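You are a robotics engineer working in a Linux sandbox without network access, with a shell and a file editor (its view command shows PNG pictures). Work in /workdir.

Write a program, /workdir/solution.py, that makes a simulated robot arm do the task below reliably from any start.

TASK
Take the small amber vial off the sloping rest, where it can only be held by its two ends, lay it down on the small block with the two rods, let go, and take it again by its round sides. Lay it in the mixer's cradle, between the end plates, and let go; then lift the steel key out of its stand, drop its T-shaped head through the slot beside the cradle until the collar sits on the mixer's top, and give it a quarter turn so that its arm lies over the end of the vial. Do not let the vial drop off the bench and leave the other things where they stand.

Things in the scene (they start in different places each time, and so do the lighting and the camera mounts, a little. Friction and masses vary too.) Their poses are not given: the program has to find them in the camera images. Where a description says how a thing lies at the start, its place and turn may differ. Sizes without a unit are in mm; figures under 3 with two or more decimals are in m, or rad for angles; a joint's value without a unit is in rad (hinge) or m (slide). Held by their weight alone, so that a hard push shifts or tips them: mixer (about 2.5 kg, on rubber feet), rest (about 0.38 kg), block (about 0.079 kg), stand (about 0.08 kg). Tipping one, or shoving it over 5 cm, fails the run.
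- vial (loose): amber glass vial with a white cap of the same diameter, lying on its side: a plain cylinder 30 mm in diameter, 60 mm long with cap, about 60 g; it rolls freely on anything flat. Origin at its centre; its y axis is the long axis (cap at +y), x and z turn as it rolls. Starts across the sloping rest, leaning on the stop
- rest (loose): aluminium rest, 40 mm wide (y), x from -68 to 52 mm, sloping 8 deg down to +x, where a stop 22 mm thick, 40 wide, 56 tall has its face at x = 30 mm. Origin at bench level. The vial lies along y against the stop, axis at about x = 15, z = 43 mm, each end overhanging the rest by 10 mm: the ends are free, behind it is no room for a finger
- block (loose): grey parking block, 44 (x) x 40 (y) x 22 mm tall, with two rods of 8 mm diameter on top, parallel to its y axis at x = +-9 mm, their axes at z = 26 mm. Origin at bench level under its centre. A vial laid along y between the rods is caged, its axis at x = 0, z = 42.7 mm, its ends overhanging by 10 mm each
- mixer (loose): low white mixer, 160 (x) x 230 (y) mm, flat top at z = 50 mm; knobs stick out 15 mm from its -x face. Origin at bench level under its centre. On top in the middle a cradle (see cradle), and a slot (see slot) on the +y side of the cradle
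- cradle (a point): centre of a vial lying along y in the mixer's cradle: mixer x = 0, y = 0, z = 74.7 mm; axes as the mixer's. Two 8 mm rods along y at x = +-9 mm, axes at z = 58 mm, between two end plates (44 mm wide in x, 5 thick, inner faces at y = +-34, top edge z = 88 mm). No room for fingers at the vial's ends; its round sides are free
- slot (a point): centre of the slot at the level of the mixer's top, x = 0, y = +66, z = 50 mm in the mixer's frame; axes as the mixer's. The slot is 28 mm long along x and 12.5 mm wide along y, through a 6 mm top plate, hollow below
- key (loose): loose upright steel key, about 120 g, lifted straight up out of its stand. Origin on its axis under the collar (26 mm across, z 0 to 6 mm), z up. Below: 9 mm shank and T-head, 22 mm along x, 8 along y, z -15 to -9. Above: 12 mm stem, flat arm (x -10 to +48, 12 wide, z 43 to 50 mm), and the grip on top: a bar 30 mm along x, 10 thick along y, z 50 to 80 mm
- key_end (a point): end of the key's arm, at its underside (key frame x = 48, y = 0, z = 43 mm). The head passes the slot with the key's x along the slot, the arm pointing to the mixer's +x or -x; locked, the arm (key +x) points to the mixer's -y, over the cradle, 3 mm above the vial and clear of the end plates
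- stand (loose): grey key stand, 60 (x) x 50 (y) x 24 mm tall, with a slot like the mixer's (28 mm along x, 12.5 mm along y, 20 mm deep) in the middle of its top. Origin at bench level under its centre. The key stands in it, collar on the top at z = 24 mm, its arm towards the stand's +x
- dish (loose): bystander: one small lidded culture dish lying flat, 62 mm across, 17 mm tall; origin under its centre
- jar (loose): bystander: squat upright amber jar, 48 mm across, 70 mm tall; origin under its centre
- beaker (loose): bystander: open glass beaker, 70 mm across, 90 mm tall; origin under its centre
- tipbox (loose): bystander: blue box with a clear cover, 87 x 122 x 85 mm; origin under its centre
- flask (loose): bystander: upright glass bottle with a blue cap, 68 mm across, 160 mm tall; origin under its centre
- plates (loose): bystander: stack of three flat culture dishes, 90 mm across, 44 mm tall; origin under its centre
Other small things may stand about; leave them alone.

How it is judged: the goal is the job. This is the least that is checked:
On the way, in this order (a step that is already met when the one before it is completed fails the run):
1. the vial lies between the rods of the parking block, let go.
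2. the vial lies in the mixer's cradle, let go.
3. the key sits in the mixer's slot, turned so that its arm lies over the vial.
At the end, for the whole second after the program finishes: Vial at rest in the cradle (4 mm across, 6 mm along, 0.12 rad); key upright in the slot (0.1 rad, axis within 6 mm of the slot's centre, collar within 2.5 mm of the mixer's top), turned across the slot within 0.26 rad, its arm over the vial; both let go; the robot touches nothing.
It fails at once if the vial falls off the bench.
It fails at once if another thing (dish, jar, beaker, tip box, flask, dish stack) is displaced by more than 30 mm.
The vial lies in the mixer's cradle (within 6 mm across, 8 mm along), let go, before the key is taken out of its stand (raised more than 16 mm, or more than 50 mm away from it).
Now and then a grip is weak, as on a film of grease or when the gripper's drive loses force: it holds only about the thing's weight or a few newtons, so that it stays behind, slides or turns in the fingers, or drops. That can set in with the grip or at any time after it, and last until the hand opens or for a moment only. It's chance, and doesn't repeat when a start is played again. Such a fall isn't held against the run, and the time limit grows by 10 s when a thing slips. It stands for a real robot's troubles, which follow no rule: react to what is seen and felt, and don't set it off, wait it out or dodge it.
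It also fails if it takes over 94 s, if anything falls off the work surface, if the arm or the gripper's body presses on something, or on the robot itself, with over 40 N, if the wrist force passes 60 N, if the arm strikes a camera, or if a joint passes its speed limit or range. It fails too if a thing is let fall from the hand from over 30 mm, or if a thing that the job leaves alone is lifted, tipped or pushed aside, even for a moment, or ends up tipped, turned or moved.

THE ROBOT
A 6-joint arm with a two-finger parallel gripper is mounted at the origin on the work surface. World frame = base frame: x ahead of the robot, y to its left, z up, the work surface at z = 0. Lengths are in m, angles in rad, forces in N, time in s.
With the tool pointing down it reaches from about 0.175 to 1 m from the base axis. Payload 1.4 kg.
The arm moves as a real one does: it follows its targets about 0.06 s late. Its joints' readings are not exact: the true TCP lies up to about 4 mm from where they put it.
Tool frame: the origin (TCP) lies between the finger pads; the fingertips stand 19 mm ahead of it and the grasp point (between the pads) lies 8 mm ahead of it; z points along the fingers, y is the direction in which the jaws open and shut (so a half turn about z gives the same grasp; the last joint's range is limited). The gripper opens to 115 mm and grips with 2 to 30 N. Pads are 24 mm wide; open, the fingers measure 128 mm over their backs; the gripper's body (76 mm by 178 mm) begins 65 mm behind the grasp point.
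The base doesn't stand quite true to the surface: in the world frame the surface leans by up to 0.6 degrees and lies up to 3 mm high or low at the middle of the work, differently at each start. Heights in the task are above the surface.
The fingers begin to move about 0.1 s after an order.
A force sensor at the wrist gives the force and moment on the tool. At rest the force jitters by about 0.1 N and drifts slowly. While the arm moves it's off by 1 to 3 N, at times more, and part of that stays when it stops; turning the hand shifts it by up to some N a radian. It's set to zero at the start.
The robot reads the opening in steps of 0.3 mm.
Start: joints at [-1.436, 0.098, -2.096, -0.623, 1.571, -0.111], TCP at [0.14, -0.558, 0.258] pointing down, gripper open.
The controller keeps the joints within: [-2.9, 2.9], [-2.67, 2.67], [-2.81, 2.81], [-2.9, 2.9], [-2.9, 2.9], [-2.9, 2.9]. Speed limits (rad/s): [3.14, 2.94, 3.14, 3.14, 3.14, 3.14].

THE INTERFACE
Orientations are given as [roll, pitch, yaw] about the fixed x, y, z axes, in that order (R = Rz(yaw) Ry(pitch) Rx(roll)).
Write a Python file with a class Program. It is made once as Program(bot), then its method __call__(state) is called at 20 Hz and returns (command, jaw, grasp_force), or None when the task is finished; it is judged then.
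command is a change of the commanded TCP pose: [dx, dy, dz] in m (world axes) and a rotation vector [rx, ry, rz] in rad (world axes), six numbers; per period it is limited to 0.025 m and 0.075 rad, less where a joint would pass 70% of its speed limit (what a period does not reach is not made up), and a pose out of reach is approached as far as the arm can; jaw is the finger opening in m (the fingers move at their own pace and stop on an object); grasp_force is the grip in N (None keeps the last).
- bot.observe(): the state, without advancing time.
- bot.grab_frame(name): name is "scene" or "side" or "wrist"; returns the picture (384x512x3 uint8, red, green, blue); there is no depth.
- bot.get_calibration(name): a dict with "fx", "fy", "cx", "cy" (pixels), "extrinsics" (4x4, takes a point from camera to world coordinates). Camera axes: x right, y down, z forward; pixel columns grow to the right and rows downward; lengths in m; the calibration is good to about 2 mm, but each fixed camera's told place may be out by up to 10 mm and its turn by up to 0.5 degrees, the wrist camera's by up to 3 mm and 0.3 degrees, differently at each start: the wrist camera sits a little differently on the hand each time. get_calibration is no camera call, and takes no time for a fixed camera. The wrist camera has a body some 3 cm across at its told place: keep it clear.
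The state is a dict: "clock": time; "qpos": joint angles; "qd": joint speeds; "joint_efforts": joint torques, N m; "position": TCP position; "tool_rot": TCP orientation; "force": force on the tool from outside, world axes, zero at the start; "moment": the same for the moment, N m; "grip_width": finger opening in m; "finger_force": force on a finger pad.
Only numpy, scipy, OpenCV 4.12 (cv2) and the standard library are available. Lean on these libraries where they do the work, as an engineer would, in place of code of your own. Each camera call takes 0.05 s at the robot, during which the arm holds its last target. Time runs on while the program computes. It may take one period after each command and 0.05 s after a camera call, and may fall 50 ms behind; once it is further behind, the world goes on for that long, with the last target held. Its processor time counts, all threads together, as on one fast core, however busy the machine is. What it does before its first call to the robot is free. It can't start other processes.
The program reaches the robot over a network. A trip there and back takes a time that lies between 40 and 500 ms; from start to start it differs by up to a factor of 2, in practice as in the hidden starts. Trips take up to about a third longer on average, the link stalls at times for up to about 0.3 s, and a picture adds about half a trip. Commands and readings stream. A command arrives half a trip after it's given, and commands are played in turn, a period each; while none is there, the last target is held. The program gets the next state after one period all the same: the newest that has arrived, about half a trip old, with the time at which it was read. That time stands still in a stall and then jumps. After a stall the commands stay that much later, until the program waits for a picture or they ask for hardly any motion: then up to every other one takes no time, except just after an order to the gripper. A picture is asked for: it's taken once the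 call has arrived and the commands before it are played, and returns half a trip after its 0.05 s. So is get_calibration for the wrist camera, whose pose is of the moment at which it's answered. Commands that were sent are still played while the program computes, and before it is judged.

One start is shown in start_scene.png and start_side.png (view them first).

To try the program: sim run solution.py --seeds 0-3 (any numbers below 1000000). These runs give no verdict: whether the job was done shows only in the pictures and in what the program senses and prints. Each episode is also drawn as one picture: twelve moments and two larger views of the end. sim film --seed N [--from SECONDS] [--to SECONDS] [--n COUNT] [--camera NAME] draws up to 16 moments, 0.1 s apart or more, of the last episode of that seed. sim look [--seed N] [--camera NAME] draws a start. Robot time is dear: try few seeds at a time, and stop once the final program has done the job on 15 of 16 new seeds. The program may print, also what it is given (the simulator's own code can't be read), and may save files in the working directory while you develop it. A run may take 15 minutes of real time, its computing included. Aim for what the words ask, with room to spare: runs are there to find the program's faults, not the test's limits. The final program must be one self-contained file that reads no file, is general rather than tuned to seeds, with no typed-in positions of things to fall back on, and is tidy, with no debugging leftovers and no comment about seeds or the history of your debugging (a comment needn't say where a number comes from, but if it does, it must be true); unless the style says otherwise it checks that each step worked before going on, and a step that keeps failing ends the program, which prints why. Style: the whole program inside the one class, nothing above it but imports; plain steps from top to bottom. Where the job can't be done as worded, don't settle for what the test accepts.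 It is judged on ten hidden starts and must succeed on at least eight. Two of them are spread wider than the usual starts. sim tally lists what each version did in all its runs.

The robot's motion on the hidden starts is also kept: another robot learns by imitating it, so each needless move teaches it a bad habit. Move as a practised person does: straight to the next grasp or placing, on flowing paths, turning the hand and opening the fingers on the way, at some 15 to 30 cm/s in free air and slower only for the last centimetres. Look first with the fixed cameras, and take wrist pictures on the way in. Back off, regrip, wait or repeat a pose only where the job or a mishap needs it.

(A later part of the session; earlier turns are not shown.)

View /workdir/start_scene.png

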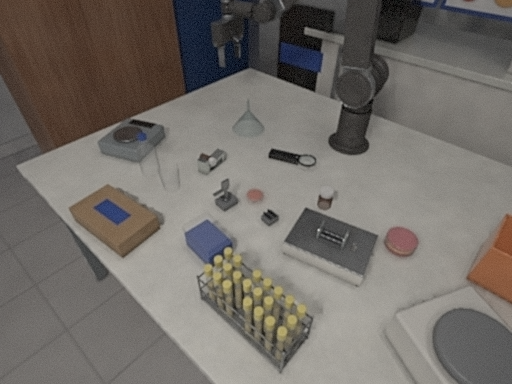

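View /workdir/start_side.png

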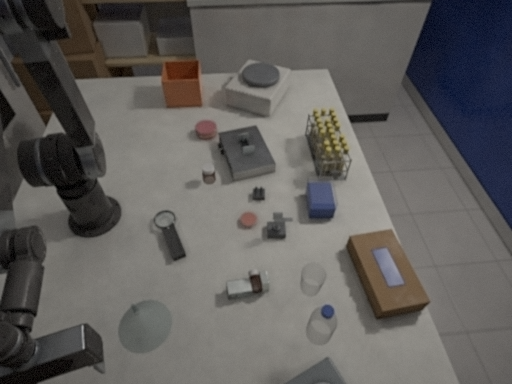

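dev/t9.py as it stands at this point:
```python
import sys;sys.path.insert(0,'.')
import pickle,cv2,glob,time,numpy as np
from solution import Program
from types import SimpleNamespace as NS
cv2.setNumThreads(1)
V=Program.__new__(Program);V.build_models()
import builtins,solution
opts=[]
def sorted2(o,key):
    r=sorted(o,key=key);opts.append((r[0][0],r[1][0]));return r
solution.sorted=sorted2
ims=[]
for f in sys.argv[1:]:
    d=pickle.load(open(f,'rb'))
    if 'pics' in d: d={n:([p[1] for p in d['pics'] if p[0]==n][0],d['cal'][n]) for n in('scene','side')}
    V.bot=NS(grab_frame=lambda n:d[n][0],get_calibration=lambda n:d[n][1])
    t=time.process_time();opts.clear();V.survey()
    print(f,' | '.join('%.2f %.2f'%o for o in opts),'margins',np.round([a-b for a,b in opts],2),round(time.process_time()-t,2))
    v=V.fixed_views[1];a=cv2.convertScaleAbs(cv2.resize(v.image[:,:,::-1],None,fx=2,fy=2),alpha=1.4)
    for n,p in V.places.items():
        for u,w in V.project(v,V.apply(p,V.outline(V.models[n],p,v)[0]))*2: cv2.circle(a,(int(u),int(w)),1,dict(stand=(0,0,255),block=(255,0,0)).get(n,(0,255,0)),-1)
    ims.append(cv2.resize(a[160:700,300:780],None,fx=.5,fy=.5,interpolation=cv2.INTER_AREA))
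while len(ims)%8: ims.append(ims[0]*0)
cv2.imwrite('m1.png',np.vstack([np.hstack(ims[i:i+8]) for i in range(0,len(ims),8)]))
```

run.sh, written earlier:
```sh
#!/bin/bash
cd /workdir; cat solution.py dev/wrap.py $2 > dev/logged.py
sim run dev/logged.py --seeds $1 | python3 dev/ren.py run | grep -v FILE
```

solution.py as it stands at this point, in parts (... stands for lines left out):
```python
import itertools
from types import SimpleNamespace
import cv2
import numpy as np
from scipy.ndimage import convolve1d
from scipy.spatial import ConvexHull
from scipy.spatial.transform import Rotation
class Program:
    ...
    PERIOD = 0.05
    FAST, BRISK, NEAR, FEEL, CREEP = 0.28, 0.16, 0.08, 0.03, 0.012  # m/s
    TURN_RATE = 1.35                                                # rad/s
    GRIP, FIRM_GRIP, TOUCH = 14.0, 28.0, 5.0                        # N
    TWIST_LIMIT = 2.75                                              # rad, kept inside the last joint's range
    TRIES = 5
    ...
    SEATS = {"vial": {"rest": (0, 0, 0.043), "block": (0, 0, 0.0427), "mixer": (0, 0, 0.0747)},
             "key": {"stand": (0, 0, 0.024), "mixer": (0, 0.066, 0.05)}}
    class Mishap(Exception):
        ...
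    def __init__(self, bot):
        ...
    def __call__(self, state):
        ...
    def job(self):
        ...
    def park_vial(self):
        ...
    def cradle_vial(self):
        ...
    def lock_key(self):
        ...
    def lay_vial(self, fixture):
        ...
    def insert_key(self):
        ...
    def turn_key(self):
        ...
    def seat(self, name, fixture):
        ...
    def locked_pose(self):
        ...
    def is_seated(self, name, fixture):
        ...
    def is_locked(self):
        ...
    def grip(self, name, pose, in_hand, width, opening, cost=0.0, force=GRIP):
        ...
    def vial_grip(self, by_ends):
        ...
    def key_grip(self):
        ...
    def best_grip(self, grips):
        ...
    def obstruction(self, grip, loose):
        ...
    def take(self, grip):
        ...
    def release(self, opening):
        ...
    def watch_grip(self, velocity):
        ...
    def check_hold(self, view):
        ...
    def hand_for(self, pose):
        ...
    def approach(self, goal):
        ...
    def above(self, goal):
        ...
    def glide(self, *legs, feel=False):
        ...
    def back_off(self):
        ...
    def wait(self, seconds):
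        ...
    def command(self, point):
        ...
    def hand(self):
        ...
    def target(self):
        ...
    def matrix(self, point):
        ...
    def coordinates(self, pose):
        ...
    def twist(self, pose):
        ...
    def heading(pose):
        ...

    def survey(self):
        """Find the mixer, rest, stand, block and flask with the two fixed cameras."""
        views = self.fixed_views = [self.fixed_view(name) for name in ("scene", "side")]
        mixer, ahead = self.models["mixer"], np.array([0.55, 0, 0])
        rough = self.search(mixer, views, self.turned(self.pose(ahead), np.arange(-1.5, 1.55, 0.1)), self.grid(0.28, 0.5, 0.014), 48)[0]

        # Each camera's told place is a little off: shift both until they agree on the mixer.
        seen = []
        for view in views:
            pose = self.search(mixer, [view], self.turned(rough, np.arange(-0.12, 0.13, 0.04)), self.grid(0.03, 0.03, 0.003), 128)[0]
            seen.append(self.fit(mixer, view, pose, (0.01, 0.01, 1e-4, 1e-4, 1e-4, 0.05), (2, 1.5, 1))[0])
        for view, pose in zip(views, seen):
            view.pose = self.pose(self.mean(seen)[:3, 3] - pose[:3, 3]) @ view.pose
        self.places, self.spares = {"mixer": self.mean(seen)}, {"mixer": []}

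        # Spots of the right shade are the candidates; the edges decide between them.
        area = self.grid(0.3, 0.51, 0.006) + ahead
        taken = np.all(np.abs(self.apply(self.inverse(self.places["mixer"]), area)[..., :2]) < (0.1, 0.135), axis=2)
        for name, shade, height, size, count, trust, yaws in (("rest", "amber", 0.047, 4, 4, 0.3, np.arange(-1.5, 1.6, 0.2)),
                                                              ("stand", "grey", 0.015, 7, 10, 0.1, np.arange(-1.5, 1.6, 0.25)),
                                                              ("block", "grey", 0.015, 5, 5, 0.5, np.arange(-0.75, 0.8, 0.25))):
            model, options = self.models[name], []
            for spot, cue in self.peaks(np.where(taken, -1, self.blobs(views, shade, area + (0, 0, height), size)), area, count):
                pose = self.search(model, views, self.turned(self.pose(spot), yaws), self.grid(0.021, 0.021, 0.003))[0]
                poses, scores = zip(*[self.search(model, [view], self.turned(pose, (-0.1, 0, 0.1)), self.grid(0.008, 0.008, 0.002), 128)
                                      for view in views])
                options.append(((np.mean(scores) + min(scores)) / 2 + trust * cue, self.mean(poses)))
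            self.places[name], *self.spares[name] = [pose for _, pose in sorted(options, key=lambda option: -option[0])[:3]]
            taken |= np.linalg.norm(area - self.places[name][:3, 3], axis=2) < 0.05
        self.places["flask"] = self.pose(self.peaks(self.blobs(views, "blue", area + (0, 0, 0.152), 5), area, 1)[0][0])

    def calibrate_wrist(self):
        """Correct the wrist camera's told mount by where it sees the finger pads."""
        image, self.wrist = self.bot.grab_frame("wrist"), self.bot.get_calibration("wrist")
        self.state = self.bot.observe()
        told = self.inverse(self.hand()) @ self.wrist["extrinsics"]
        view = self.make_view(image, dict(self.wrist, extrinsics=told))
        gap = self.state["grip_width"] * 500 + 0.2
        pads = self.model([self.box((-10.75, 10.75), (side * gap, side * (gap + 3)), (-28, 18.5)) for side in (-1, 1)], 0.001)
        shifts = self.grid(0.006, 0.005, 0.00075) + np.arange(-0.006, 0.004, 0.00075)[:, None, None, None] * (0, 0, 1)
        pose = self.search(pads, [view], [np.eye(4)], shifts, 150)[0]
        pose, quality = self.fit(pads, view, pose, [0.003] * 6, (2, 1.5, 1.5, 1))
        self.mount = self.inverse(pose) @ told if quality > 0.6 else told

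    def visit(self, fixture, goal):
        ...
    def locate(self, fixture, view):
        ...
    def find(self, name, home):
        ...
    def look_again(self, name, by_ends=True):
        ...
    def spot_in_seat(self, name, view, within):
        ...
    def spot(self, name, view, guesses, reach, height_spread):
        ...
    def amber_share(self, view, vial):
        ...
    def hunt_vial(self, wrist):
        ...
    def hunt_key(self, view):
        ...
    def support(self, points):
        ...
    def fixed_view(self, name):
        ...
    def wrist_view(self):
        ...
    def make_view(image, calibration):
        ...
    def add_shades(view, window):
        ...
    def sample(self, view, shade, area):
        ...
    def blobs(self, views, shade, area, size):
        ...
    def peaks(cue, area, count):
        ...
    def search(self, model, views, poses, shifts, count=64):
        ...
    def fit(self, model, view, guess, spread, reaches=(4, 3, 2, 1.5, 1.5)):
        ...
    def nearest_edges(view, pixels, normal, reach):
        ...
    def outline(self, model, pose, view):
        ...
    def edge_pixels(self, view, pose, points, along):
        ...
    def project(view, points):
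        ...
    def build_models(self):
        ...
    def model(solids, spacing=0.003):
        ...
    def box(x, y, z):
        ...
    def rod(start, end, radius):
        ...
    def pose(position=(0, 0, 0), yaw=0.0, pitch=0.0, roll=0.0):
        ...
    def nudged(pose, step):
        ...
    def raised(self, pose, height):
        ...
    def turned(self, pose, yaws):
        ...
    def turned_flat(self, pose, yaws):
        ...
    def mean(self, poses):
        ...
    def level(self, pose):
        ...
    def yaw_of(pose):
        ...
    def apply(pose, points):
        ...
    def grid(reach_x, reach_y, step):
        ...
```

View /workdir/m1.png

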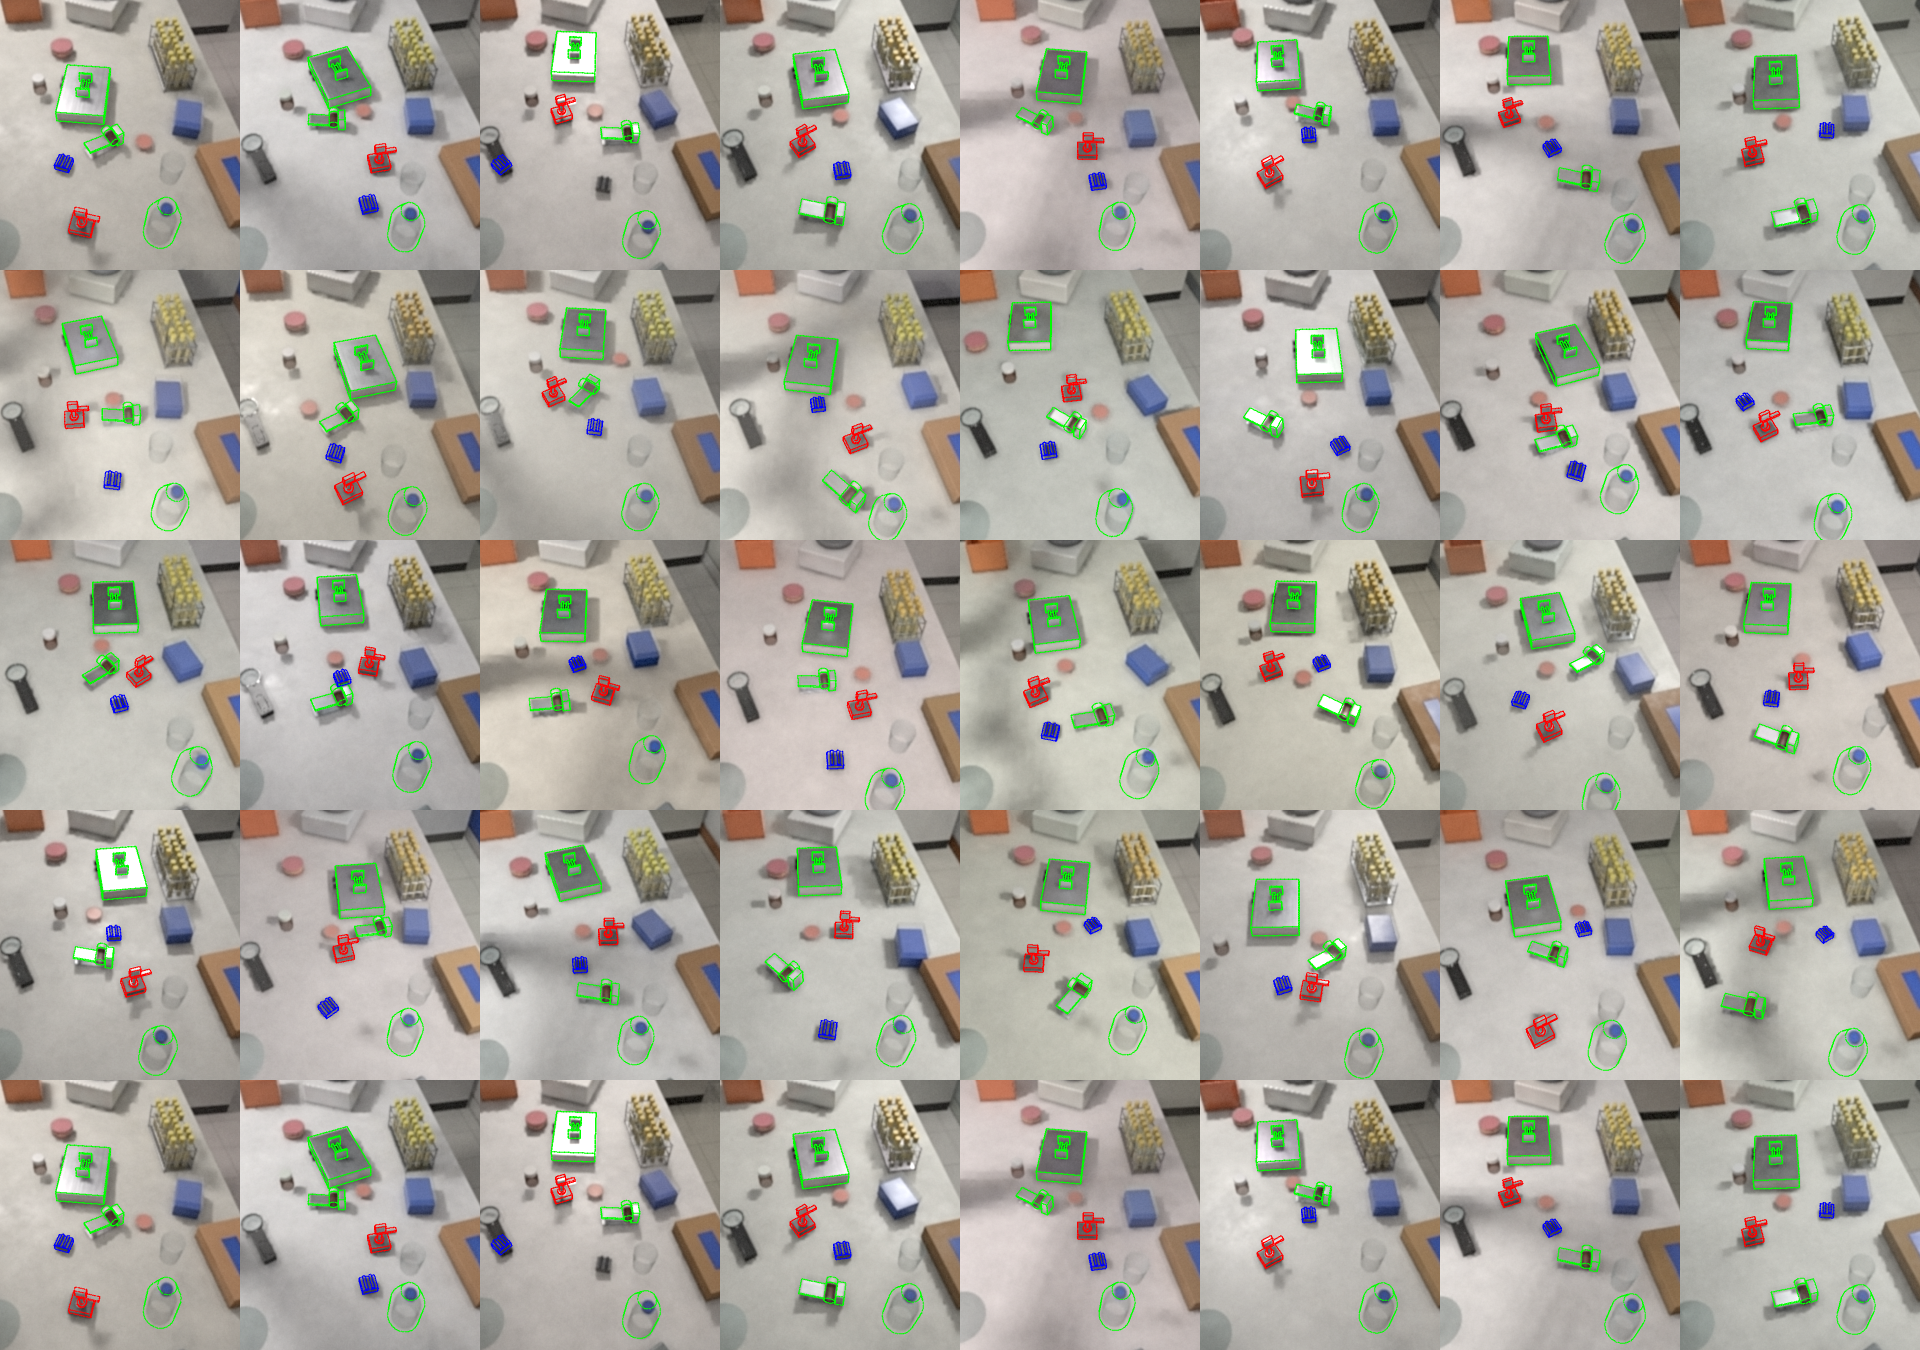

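```bash
cd /workdir; cat > dev/t10.py <<'E'
import sys;sys.path.insert(0,'.')
import pickle,cv2,glob,time,numpy as np
from solution import Program
from types import SimpleNamespace as NS
np.set_printoptions(suppress=True)
V=Program.__new__(Program);V.build_models()
ims=[]
for s in (2,12,25,10):
    d=pickle.load(open('data/start_%d.pkl'%s,'rb'))
    V.bot=NS(grab_frame=lambda n:d[n][0],get_calibration=lambda n:d[n][1])
    V.survey();print(s)
    for n in('rest','stand','block'):
      for P in [V.places[n]]+V.spares[n][:1]:
        r=[V.search(V.models[n],[v],V.turned(P,(-.2,-.1,0,.1,.2)),V.grid(.02,.02,.001),128) for v in V.fixed_views]
        print(' ',n,P[:2,3].round(3),[round(x[1],2) for x in r],((r[0][0]-r[1][0])[:2,3]*1000).round())
    row=[]
    for v in V.fixed_views:
        a=cv2.convertScaleAbs(cv2.resize(v.image[:,:,::-1],None,fx=4,fy=4,interpolation=cv2.INTER_CUBIC),alpha=1.4);p=V.places['mixer']
        px=(V.project(v,V.apply(p,V.outline(V.models['mixer'],p,v)[0]))+.5)*4-.5
        for u,w in px[::2]: cv2.circle(a,(int(u),int(w)),1,(0,255,0),-1)
        row.append(cv2.getRectSubPix(a,(480,400),tuple(px.mean(0))))
    ims.append(np.vstack(row))
cv2.imwrite('m1.png',np.hstack(ims))
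E
python3 dev/t10.py
```

View /workdir/m1.png

```text
2
  rest [ 0.691 -0.114] [np.float64(0.38), np.float64(0.46)] [ 4. 18.]
  rest [ 0.842 -0.215] [np.float64(0.19), np.float64(0.29)] [3. 6.]
  stand [0.492 0.009] [np.float64(0.41), np.float64(0.3)] [ 7. 16.]
  stand [0.494 0.02 ] [np.float64(0.43), np.float64(0.3)] [ 6. 15.]
  block [ 0.285 -0.16 ] [np.float64(0.3), np.float64(0.42)] [ 1. 22.]
  block [ 0.579 -0.277] [np.float64(0.27), np.float64(0.51)] [ 5. 22.]
12
  rest [ 0.56  -0.141] [np.float64(0.37), np.float64(0.38)] [-15.   1.]
  rest [ 0.841 -0.405] [np.float64(0.16), np.float64(0.15)] [-15. -31.]
  stand [ 0.582 -0.006] [np.float64(0.29), np.float64(0.32)] [-12.   3.]
  stand [ 0.645 -0.505] [np.float64(0.21), np.float64(0.27)] [13. -9.]
  block [ 0.472 -0.208] [np.float64(0.27), np.float64(0.51)] [-2. 23.]
  block [ 0.279 -0.166] [np.float64(0.3), np.float64(0.39)] [-13.  -3.]
25
  rest [ 0.679 -0.029] [np.float64(0.4), np.float64(0.31)] [1. 1.]
  rest [0.366 0.074] [np.float64(0.23), np.float64(0.18)] [-8. -7.]
  stand [ 0.543 -0.096] [np.float64(0.35), np.float64(0.29)] [7. 1.]
  stand [ 0.543 -0.097] [np.float64(0.35), np.float64(0.29)] [7. 1.]
  block [ 0.467 -0.279] [np.float64(0.3), np.float64(0.43)] [5. 2.]
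  block [ 0.277 -0.171] [np.float64(0.36), np.float64(0.35)] [ 3. -5.]
10
  rest [ 0.571 -0.01 ] [np.float64(0.39), np.float64(0.35)] [ 4. 10.]
  rest [0.448 0.349] [np.float64(0.16), np.float64(0.25)] [-25.  -3.]
  stand [ 0.451 -0.017] [np.float64(0.47), np.float64(0.34)] [ 6. 10.]
  stand [ 0.586 -0.155] [np.float64(0.2), np.float64(0.22)] [ 9. 19.]
  block [ 0.576 -0.153] [np.float64(0.29), np.float64(0.36)] [2. 9.]
  block [ 0.276 -0.146] [np.float64(0.24), np.float64(0.35)] [-2. 13.]
```

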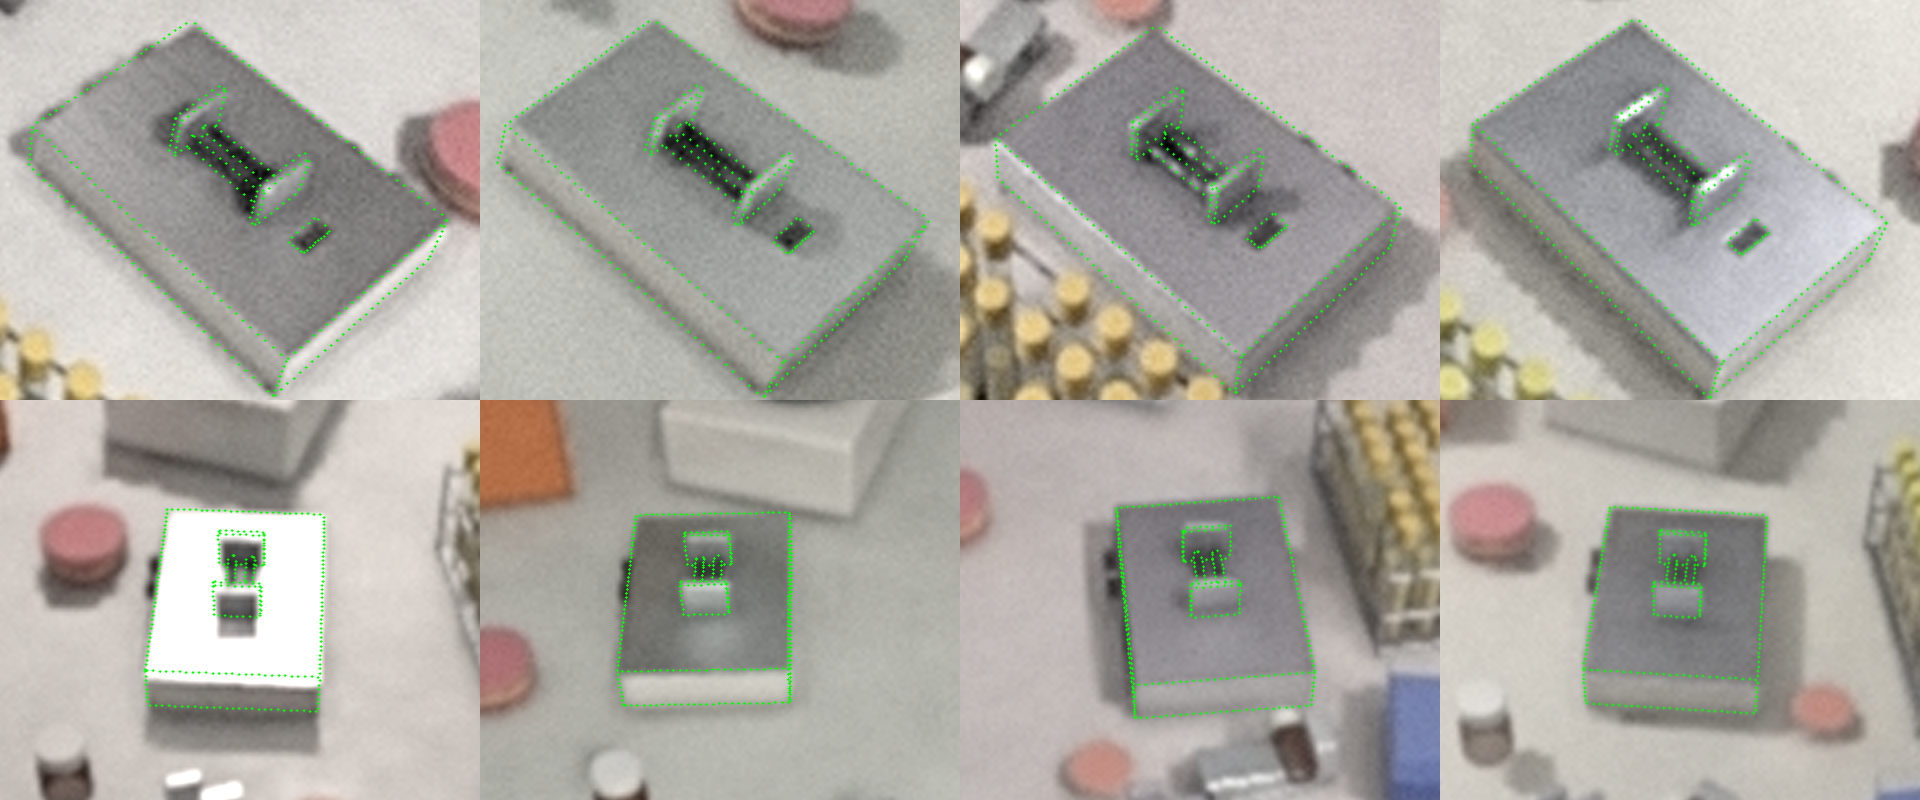

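```bash
cd /workdir; python3 - <<'E'
s=open('solution.py').read()
def rep(a,b):
    global s
    assert s.count(a)==1,a
    s=s.replace(a,b)
rep("""
        # Each camera's told place is a little off: shift both until they agree on the mixer.
""","")
rep("""        for view, pose in zip(views, seen):
            view.pose = self.pose(self.mean(seen)[:3, 3] - pose[:3, 3]) @ view.pose
""","        self.reconcile(views, seen)\n")
rep("""            model, options = self.models[name], []
            for spot""","""            model, options, slack = self.models[name], [], 0.016 if name == "rest" else 0.008
            for spot""")
rep("self.grid(0.008, 0.008, 0.002), 128)","self.grid(slack, slack, 0.002), 128)")
rep("""trust * cue, self.mean(poses)))
            self.places[name], *self.spares[name] = [pose for _, pose in sorted(options, key=lambda option: -option[0])[:3]]
""","""trust * cue, poses))
            options = sorted(options, key=lambda option: -option[0])
            self.places[name], *self.spares[name] = [self.mean(poses) for _, poses in options[:3]]
            if name == "rest":
                self.reconcile(views, options[0][1])
""")
rep("    def calibrate_wrist","""    def reconcile(self, views, poses):
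        \"\"\"Each fixed camera's told place is a little off: shift both until they agree on a thing that they saw at these poses.\"\"\"
        for view, pose in zip(views, poses):
            view.pose = self.pose(self.mean(poses)[:3, 3] - pose[:3, 3]) @ view.pose

    def calibrate_wrist""")
open('solution.py','w').write(s)
E
OMP_NUM_THREADS=1 python3 dev/t9.py $(ls -v data/start_*) | cut -d' ' -f1,8-; dev/run.sh 2,11,14,29
```

```text
data/start_0.pkl 0.59 0.41 margins [0.2  0.08 0.19] 0.48
data/start_1.pkl 0.64 0.53 margins [0.42 0.15 0.11] 0.46
data/start_2.pkl 0.74 0.54 margins [0.35 0.13 0.19] 0.5
data/start_3.pkl 0.73 0.56 margins [0.38 0.13 0.16] 0.51
data/start_4.pkl 0.67 0.37 margins [0.15 0.18 0.3 ] 0.47
data/start_5.pkl 0.63 0.38 margins [0.28 0.2  0.25] 0.46
data/start_6.pkl 0.72 0.52 margins [0.39 0.04 0.2 ] 0.43
data/start_7.pkl 0.64 0.31 margins [0.35 0.04 0.32] 0.44
data/start_8.pkl 0.72 0.53 margins [0.2  0.12 0.18] 0.45
data/start_9.pkl 0.62 0.45 margins [0.31 0.15 0.17] 0.49
data/start_10.pkl 0.57 0.48 margins [0.21 0.15 0.09] 0.51
data/start_11.pkl 0.69 0.51 margins [0.32 0.15 0.18] 0.47
data/start_12.pkl 0.63 0.50 margins [0.2  0.12 0.13] 0.47
data/start_13.pkl 0.77 0.33 margins [0.12 0.13 0.44] 0.5
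data/start_14.pkl 0.73 0.59 margins [0.19 0.05 0.14] 0.5
data/start_15.pkl 0.73 0.59 margins [0.26 0.16 0.14] 0.46
data/start_16.pkl 0.69 0.59 margins [0.29 0.18 0.1 ] 0.52
data/start_17.pkl 0.72 0.45 margins [0.27 0.1  0.27] 0.52
data/start_18.pkl 0.72 0.33 margins [0.26 0.12 0.39] 0.49
data/start_19.pkl 0.73 0.56 margins [0.24 0.2  0.17] 0.53
data/start_20.pkl 0.68 0.32 margins [0.26 0.18 0.36] 0.51
data/start_21.pkl 0.72 0.54 margins [0.37 0.06 0.18] 0.49
data/start_22.pkl 0.69 0.52 margins [0.26 0.1  0.16] 0.51
data/start_23.pkl 0.70 0.53 margins [0.33 0.04 0.17] 0.47
data/start_24.pkl 0.68 0.57 margins [0.32 0.03 0.11] 0.52
data/start_25.pkl 0.65 0.56 margins [0.26 0.05 0.08] 0.48
data/start_26.pkl 0.67 0.54 margins [0.34 0.17 0.13] 0.47
data/start_27.pkl 0.74 0.47 margins [0.38 0.05 0.27] 0.46
data/start_28.pkl 0.69 0.29 margins [0.29 0.14 0.39] 0.52
data/start_29.pkl 0.73 0.41 margins [0.21 0.03 0.32] 0.52
data/start_30.pkl 0.77 0.56 margins [0.33 0.13 0.2 ] 0.46
data/start_31.pkl 0.79 0.46 margins [0.2  0.05 0.33] 0.48
seed 2: ran (27.97 s, 0.47 s of it while the program computed)
  peaks (forces smoothed over 0.04 s; joint_speed as a share of its limit): {'wrist_N': 2.3, 'joint_speed': 0.43}
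  printed:
      4.24 rest True q=0.77 [ -3.9 -11.3  -2.6] [ 0.1 -0.3 -1.4]
      4.24 spot vial True q=0.87 a=-1.00 at [ 686. -122.   40.] [-0.4 -0.2 -0. ] [-0.  -0.  -0.1]
      4.24 take vial w=0.060 cost 0.00 ypr [-0.13 -0.01  0.  ]
      7.47 hold 0.92 0.95 [-1.1  0.   0.7] [-0.  0.  0.]
      7.47 block True q=0.77 [-0.1 -5.8 -2.1] [-0.1 -0.  -1.9]
      9.18 spot vial True q=0.86 a=-1.00 at [ 579. -275.   40.] [-0.8 -0.2 -0.1] [-0.  -0.  -0.8]
      9.18 take vial w=0.030 cost 0.08 ypr [ 1.22  0.   -0.  ]
      14.41 hold 0.91 0.91 [-0.1  0.7  1.5] [ 1.1 -0.   0. ]
      14.41 mixer True q=0.78 [-0.9 -3.6  4.3] [ 0.4 -0.3 -0.1]
      15.94 spot vial True q=0.91 a=-1.00 at [571. 267.  78.] [-0.2 -0.4 -0.4] [ 0.5 -0.  -0. ]
      18.07 stand True q=0.73 [-2.  -4.  -0.4] [ 0.1 -0.2 -3. ]
      18.07 spot key True q=0.68 a=-1.00 at [488.  -1.  22.] [-0.3 -0.4 -0.2] [-0.1 -0.2  0.4]
      18.07 take key w=0.010 cost 0.00 ypr [ 0.16 -0.01 -0.  ]
      21.91 hold 0.66 0.60 [-0.6  0.1 -0.5] [-0. -0.  0.]
      21.91 mixer True q=0.74 [ 0.5 -0.7 -0.4] [-0.2 -0.1  0.3]
      25.71 spot key True q=0.82 a=-1.00 at [585. 331.  51.] [ 0.1 -0.4 -1.5] [-0.5  0.2 12. ]
seed 11: ran (26.64 s, 0.61 s of it while the program computed)
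  peaks (forces smoothed over 0.04 s; joint_speed as a share of its limit): {'wrist_N': 17.05, 'joint_speed': 0.43}
  printed:
      3.27 rest True q=0.74 [-1.5  1.5 -1.8] [-0.1 -0.2 -2.7]
      3.27 spot vial True q=0.88 a=-1.00 at [ 562. -381.   40.] [-0.6  0.2 -0.7] [ 0.  -0.   0.3]
      3.27 take vial w=0.060 cost 0.00 ypr [-0.84 -0.   -0.  ]
      7.23 hold 0.92 0.93 [-0.7 -0.   0.5] [-0.  -0.  -0.1]
      7.23 block True q=0.73 [ 7.3  0.1 -1.3] [-0.   0.1 -2.1]
      9.04 spot vial True q=0.81 a=-1.00 at [502. -58.  41.] [-6.5  0.  -0.4] [ 0.1  0.  -1. ]
      9.04 take vial w=0.030 cost 0.08 ypr [ 1.57 -0.    0.  ]
      12.90 hold 0.77 0.77 [-0.1  0.8 -0.3] [0.2 0.  0.1]
      12.90 mixer True q=0.75 [ 1.4  2.5 -2. ] [ 0.1 -0.5  0.3]
      14.47 spot vial True q=0.84 a=-1.00 at [496. 119.  73.] [-0.7 -0.6 -0.1] [ 0.2  0.  -0.2]
      16.80 stand True q=0.79 [ 0.7 -0.9 -1.2] [-0.3 -0.3  0.1]
      16.80 spot key True q=0.72 a=-1.00 at [ 606. -213.   22.] [-0.9 -0.3 -0.1] [ 0.  -0.2  0.9]
      16.80 take key w=0.010 cost 0.00 ypr [ 0.32 -0.01 -0.01]
      20.80 hold 0.76 0.73 [-0.1  0.1 -0.5] [-0.1  0.4  0. ]
      20.80 mixer True q=0.78 [ 0.6 -1.1  0.8] [-0.4 -0.2 -0. ]
      24.53 spot key True q=0.77 a=-1.00 at [511. 181.  46.] [ 1.1 -0.4 -1.9] [-0.4  0.1 11.4]
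seed 14: ran (27.13 s, 0.5 s of it while the program computed)
  peaks (forces smoothed over 0.04 s; joint_speed as a share of its limit): {'wrist_N': 9.53, 'joint_speed': 0.44}
  printed:
      3.52 rest True q=0.79 [ 0.4 -0.7 -0.7] [ 0.2 -0.4  3.2]
      3.52 spot vial True q=0.94 a=-1.00 at [ 580. -213.   42.] [-0.4 -0.2  0.2] [ 0.1  0.  -0. ]
      3.52 take vial w=0.060 cost 0.00 ypr [ 0.26 -0.01  0.  ]
      6.79 hold 0.90 0.92 [-0.6 -0.1  1.9] [-0.  0. -0.]
      6.79 block True q=0.85 [ 1.9 -1.1 -0.1] [-0.1 -0.   1.2]
      8.45 spot vial True q=0.87 a=-1.00 at [ 603. -316.   45.] [-0.3 -0.1 -0.2] [ 0.1 -0.   0.5]
      8.45 take vial w=0.030 cost 0.33 ypr [ 1.15 -0.   -0.25]
      13.34 hold 0.83 0.83 [-0.1  0.1  0.5] [ 0.3 -0.   0. ]
      13.34 mixer True q=0.81 [5.1 3.3 1.1] [ 0.1 -0.4  0.8]
      14.82 spot vial True q=0.81 a=-1.00 at [659. 140.  77.] [-1.6 -0.  -0.1] [ 0.2 -0.   0.1]
      17.38 stand True q=0.62 [-1.2 -1.9 -0.7] [-0.2 -0.4  0.9]
      17.38 spot key True q=0.60 a=-1.00 at [ 538. -139.   23.] [-0.3 -0.2 -0. ] [-0.2 -0.   0.9]
      17.38 take key w=0.010 cost 0.00 ypr [ 0.03 -0.01 -0.01]
      21.23 hold 0.66 0.61 [ 0.  -0.  -0.5] [-0. -0. -0.]
      21.23 mixer True q=0.73 [ 1.2 -0.7  0.7] [-0.3 -0.2 -0.2]
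      24.94 spot key True q=0.78 a=-1.00 at [649. 204.  50.] [ 0.2  0.2 -1.3] [-0.1  0.1 11.8]
seed 29: ran (27.62 s, 0.46 s of it while the program computed)
  peaks (forces smoothed over 0.04 s; joint_speed as a share of its limit): {'wrist_N': 15.41, 'joint_speed': 0.57}
  printed:
      4.08 rest True q=0.78 [ 1.5  4.5 -0.9] [-0.2  0.   2. ]
      4.08 spot vial True q=0.88 a=-1.00 at [ 631. -113.   42.] [-0.2  0.2  0.3] [ 0.  0. -1.]
      4.08 take vial w=0.060 cost 0.00 ypr [-2.62 -0.    0.  ]
      7.47 hold 0.90 0.88 [-0.9  0.   1.5] [-0. -0.  0.]
      7.47 block True q=0.75 [ 3.4 -2.8 -1. ] [-0.   0.1 -1.2]
      9.30 spot vial True q=0.79 a=-1.00 at [ 465. -203.   45.] [-0.5  0.7  0.6] [-0.1  0.   0.4]
      9.30 take vial w=0.030 cost 0.13 ypr [-1.44 -0.   -0.  ]
      13.79 hold 0.81 0.78 [-0.   0.4  0.4] [-0.8  0.  -0. ]
      13.79 mixer True q=0.76 [-3.3 -0.7  1. ] [-0.4 -0.   0.9]
      15.33 spot vial True q=0.81 a=-1.00 at [468. 114.  75.] [ 0.3 -1.1  0.1] [ 0.1 -0.   0.2]
      17.64 stand True q=0.73 [-1.4 -0.4  0.9] [-0.5 -0.2 -0. ]
      17.64 spot key True q=0.69 a=-1.00 at [ 546. -229.   24.] [-0.2 -0.2 -0.1] [-0.2 -0.2  0.2]
      17.64 take key w=0.010 cost 0.00 ypr [-0.3  -0.01 -0.01]
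      21.66 hold 0.74 0.69 [-0.6  0.4  1.5] [-0.1  0.2  0. ]
      21.66 mixer True q=0.77 [ 1.   0.4 -0.4] [-0.1  0.3  0. ]
      25.48 spot key True q=0.81 a=-1.00 at [476. 180.  51.] [ 0.2 -0.6  1.2] [-0.  -0.2 11.5]
seed 2 drawn, picture: /workdir/pics/film_48_2.png
seed 11 drawn, picture: /workdir/pics/film_48_11.png
seed 14 drawn, picture: /workdir/pics/film_48_14.png
seed 29 drawn, picture: /workdir/pics/film_48_29.png
4 run
```

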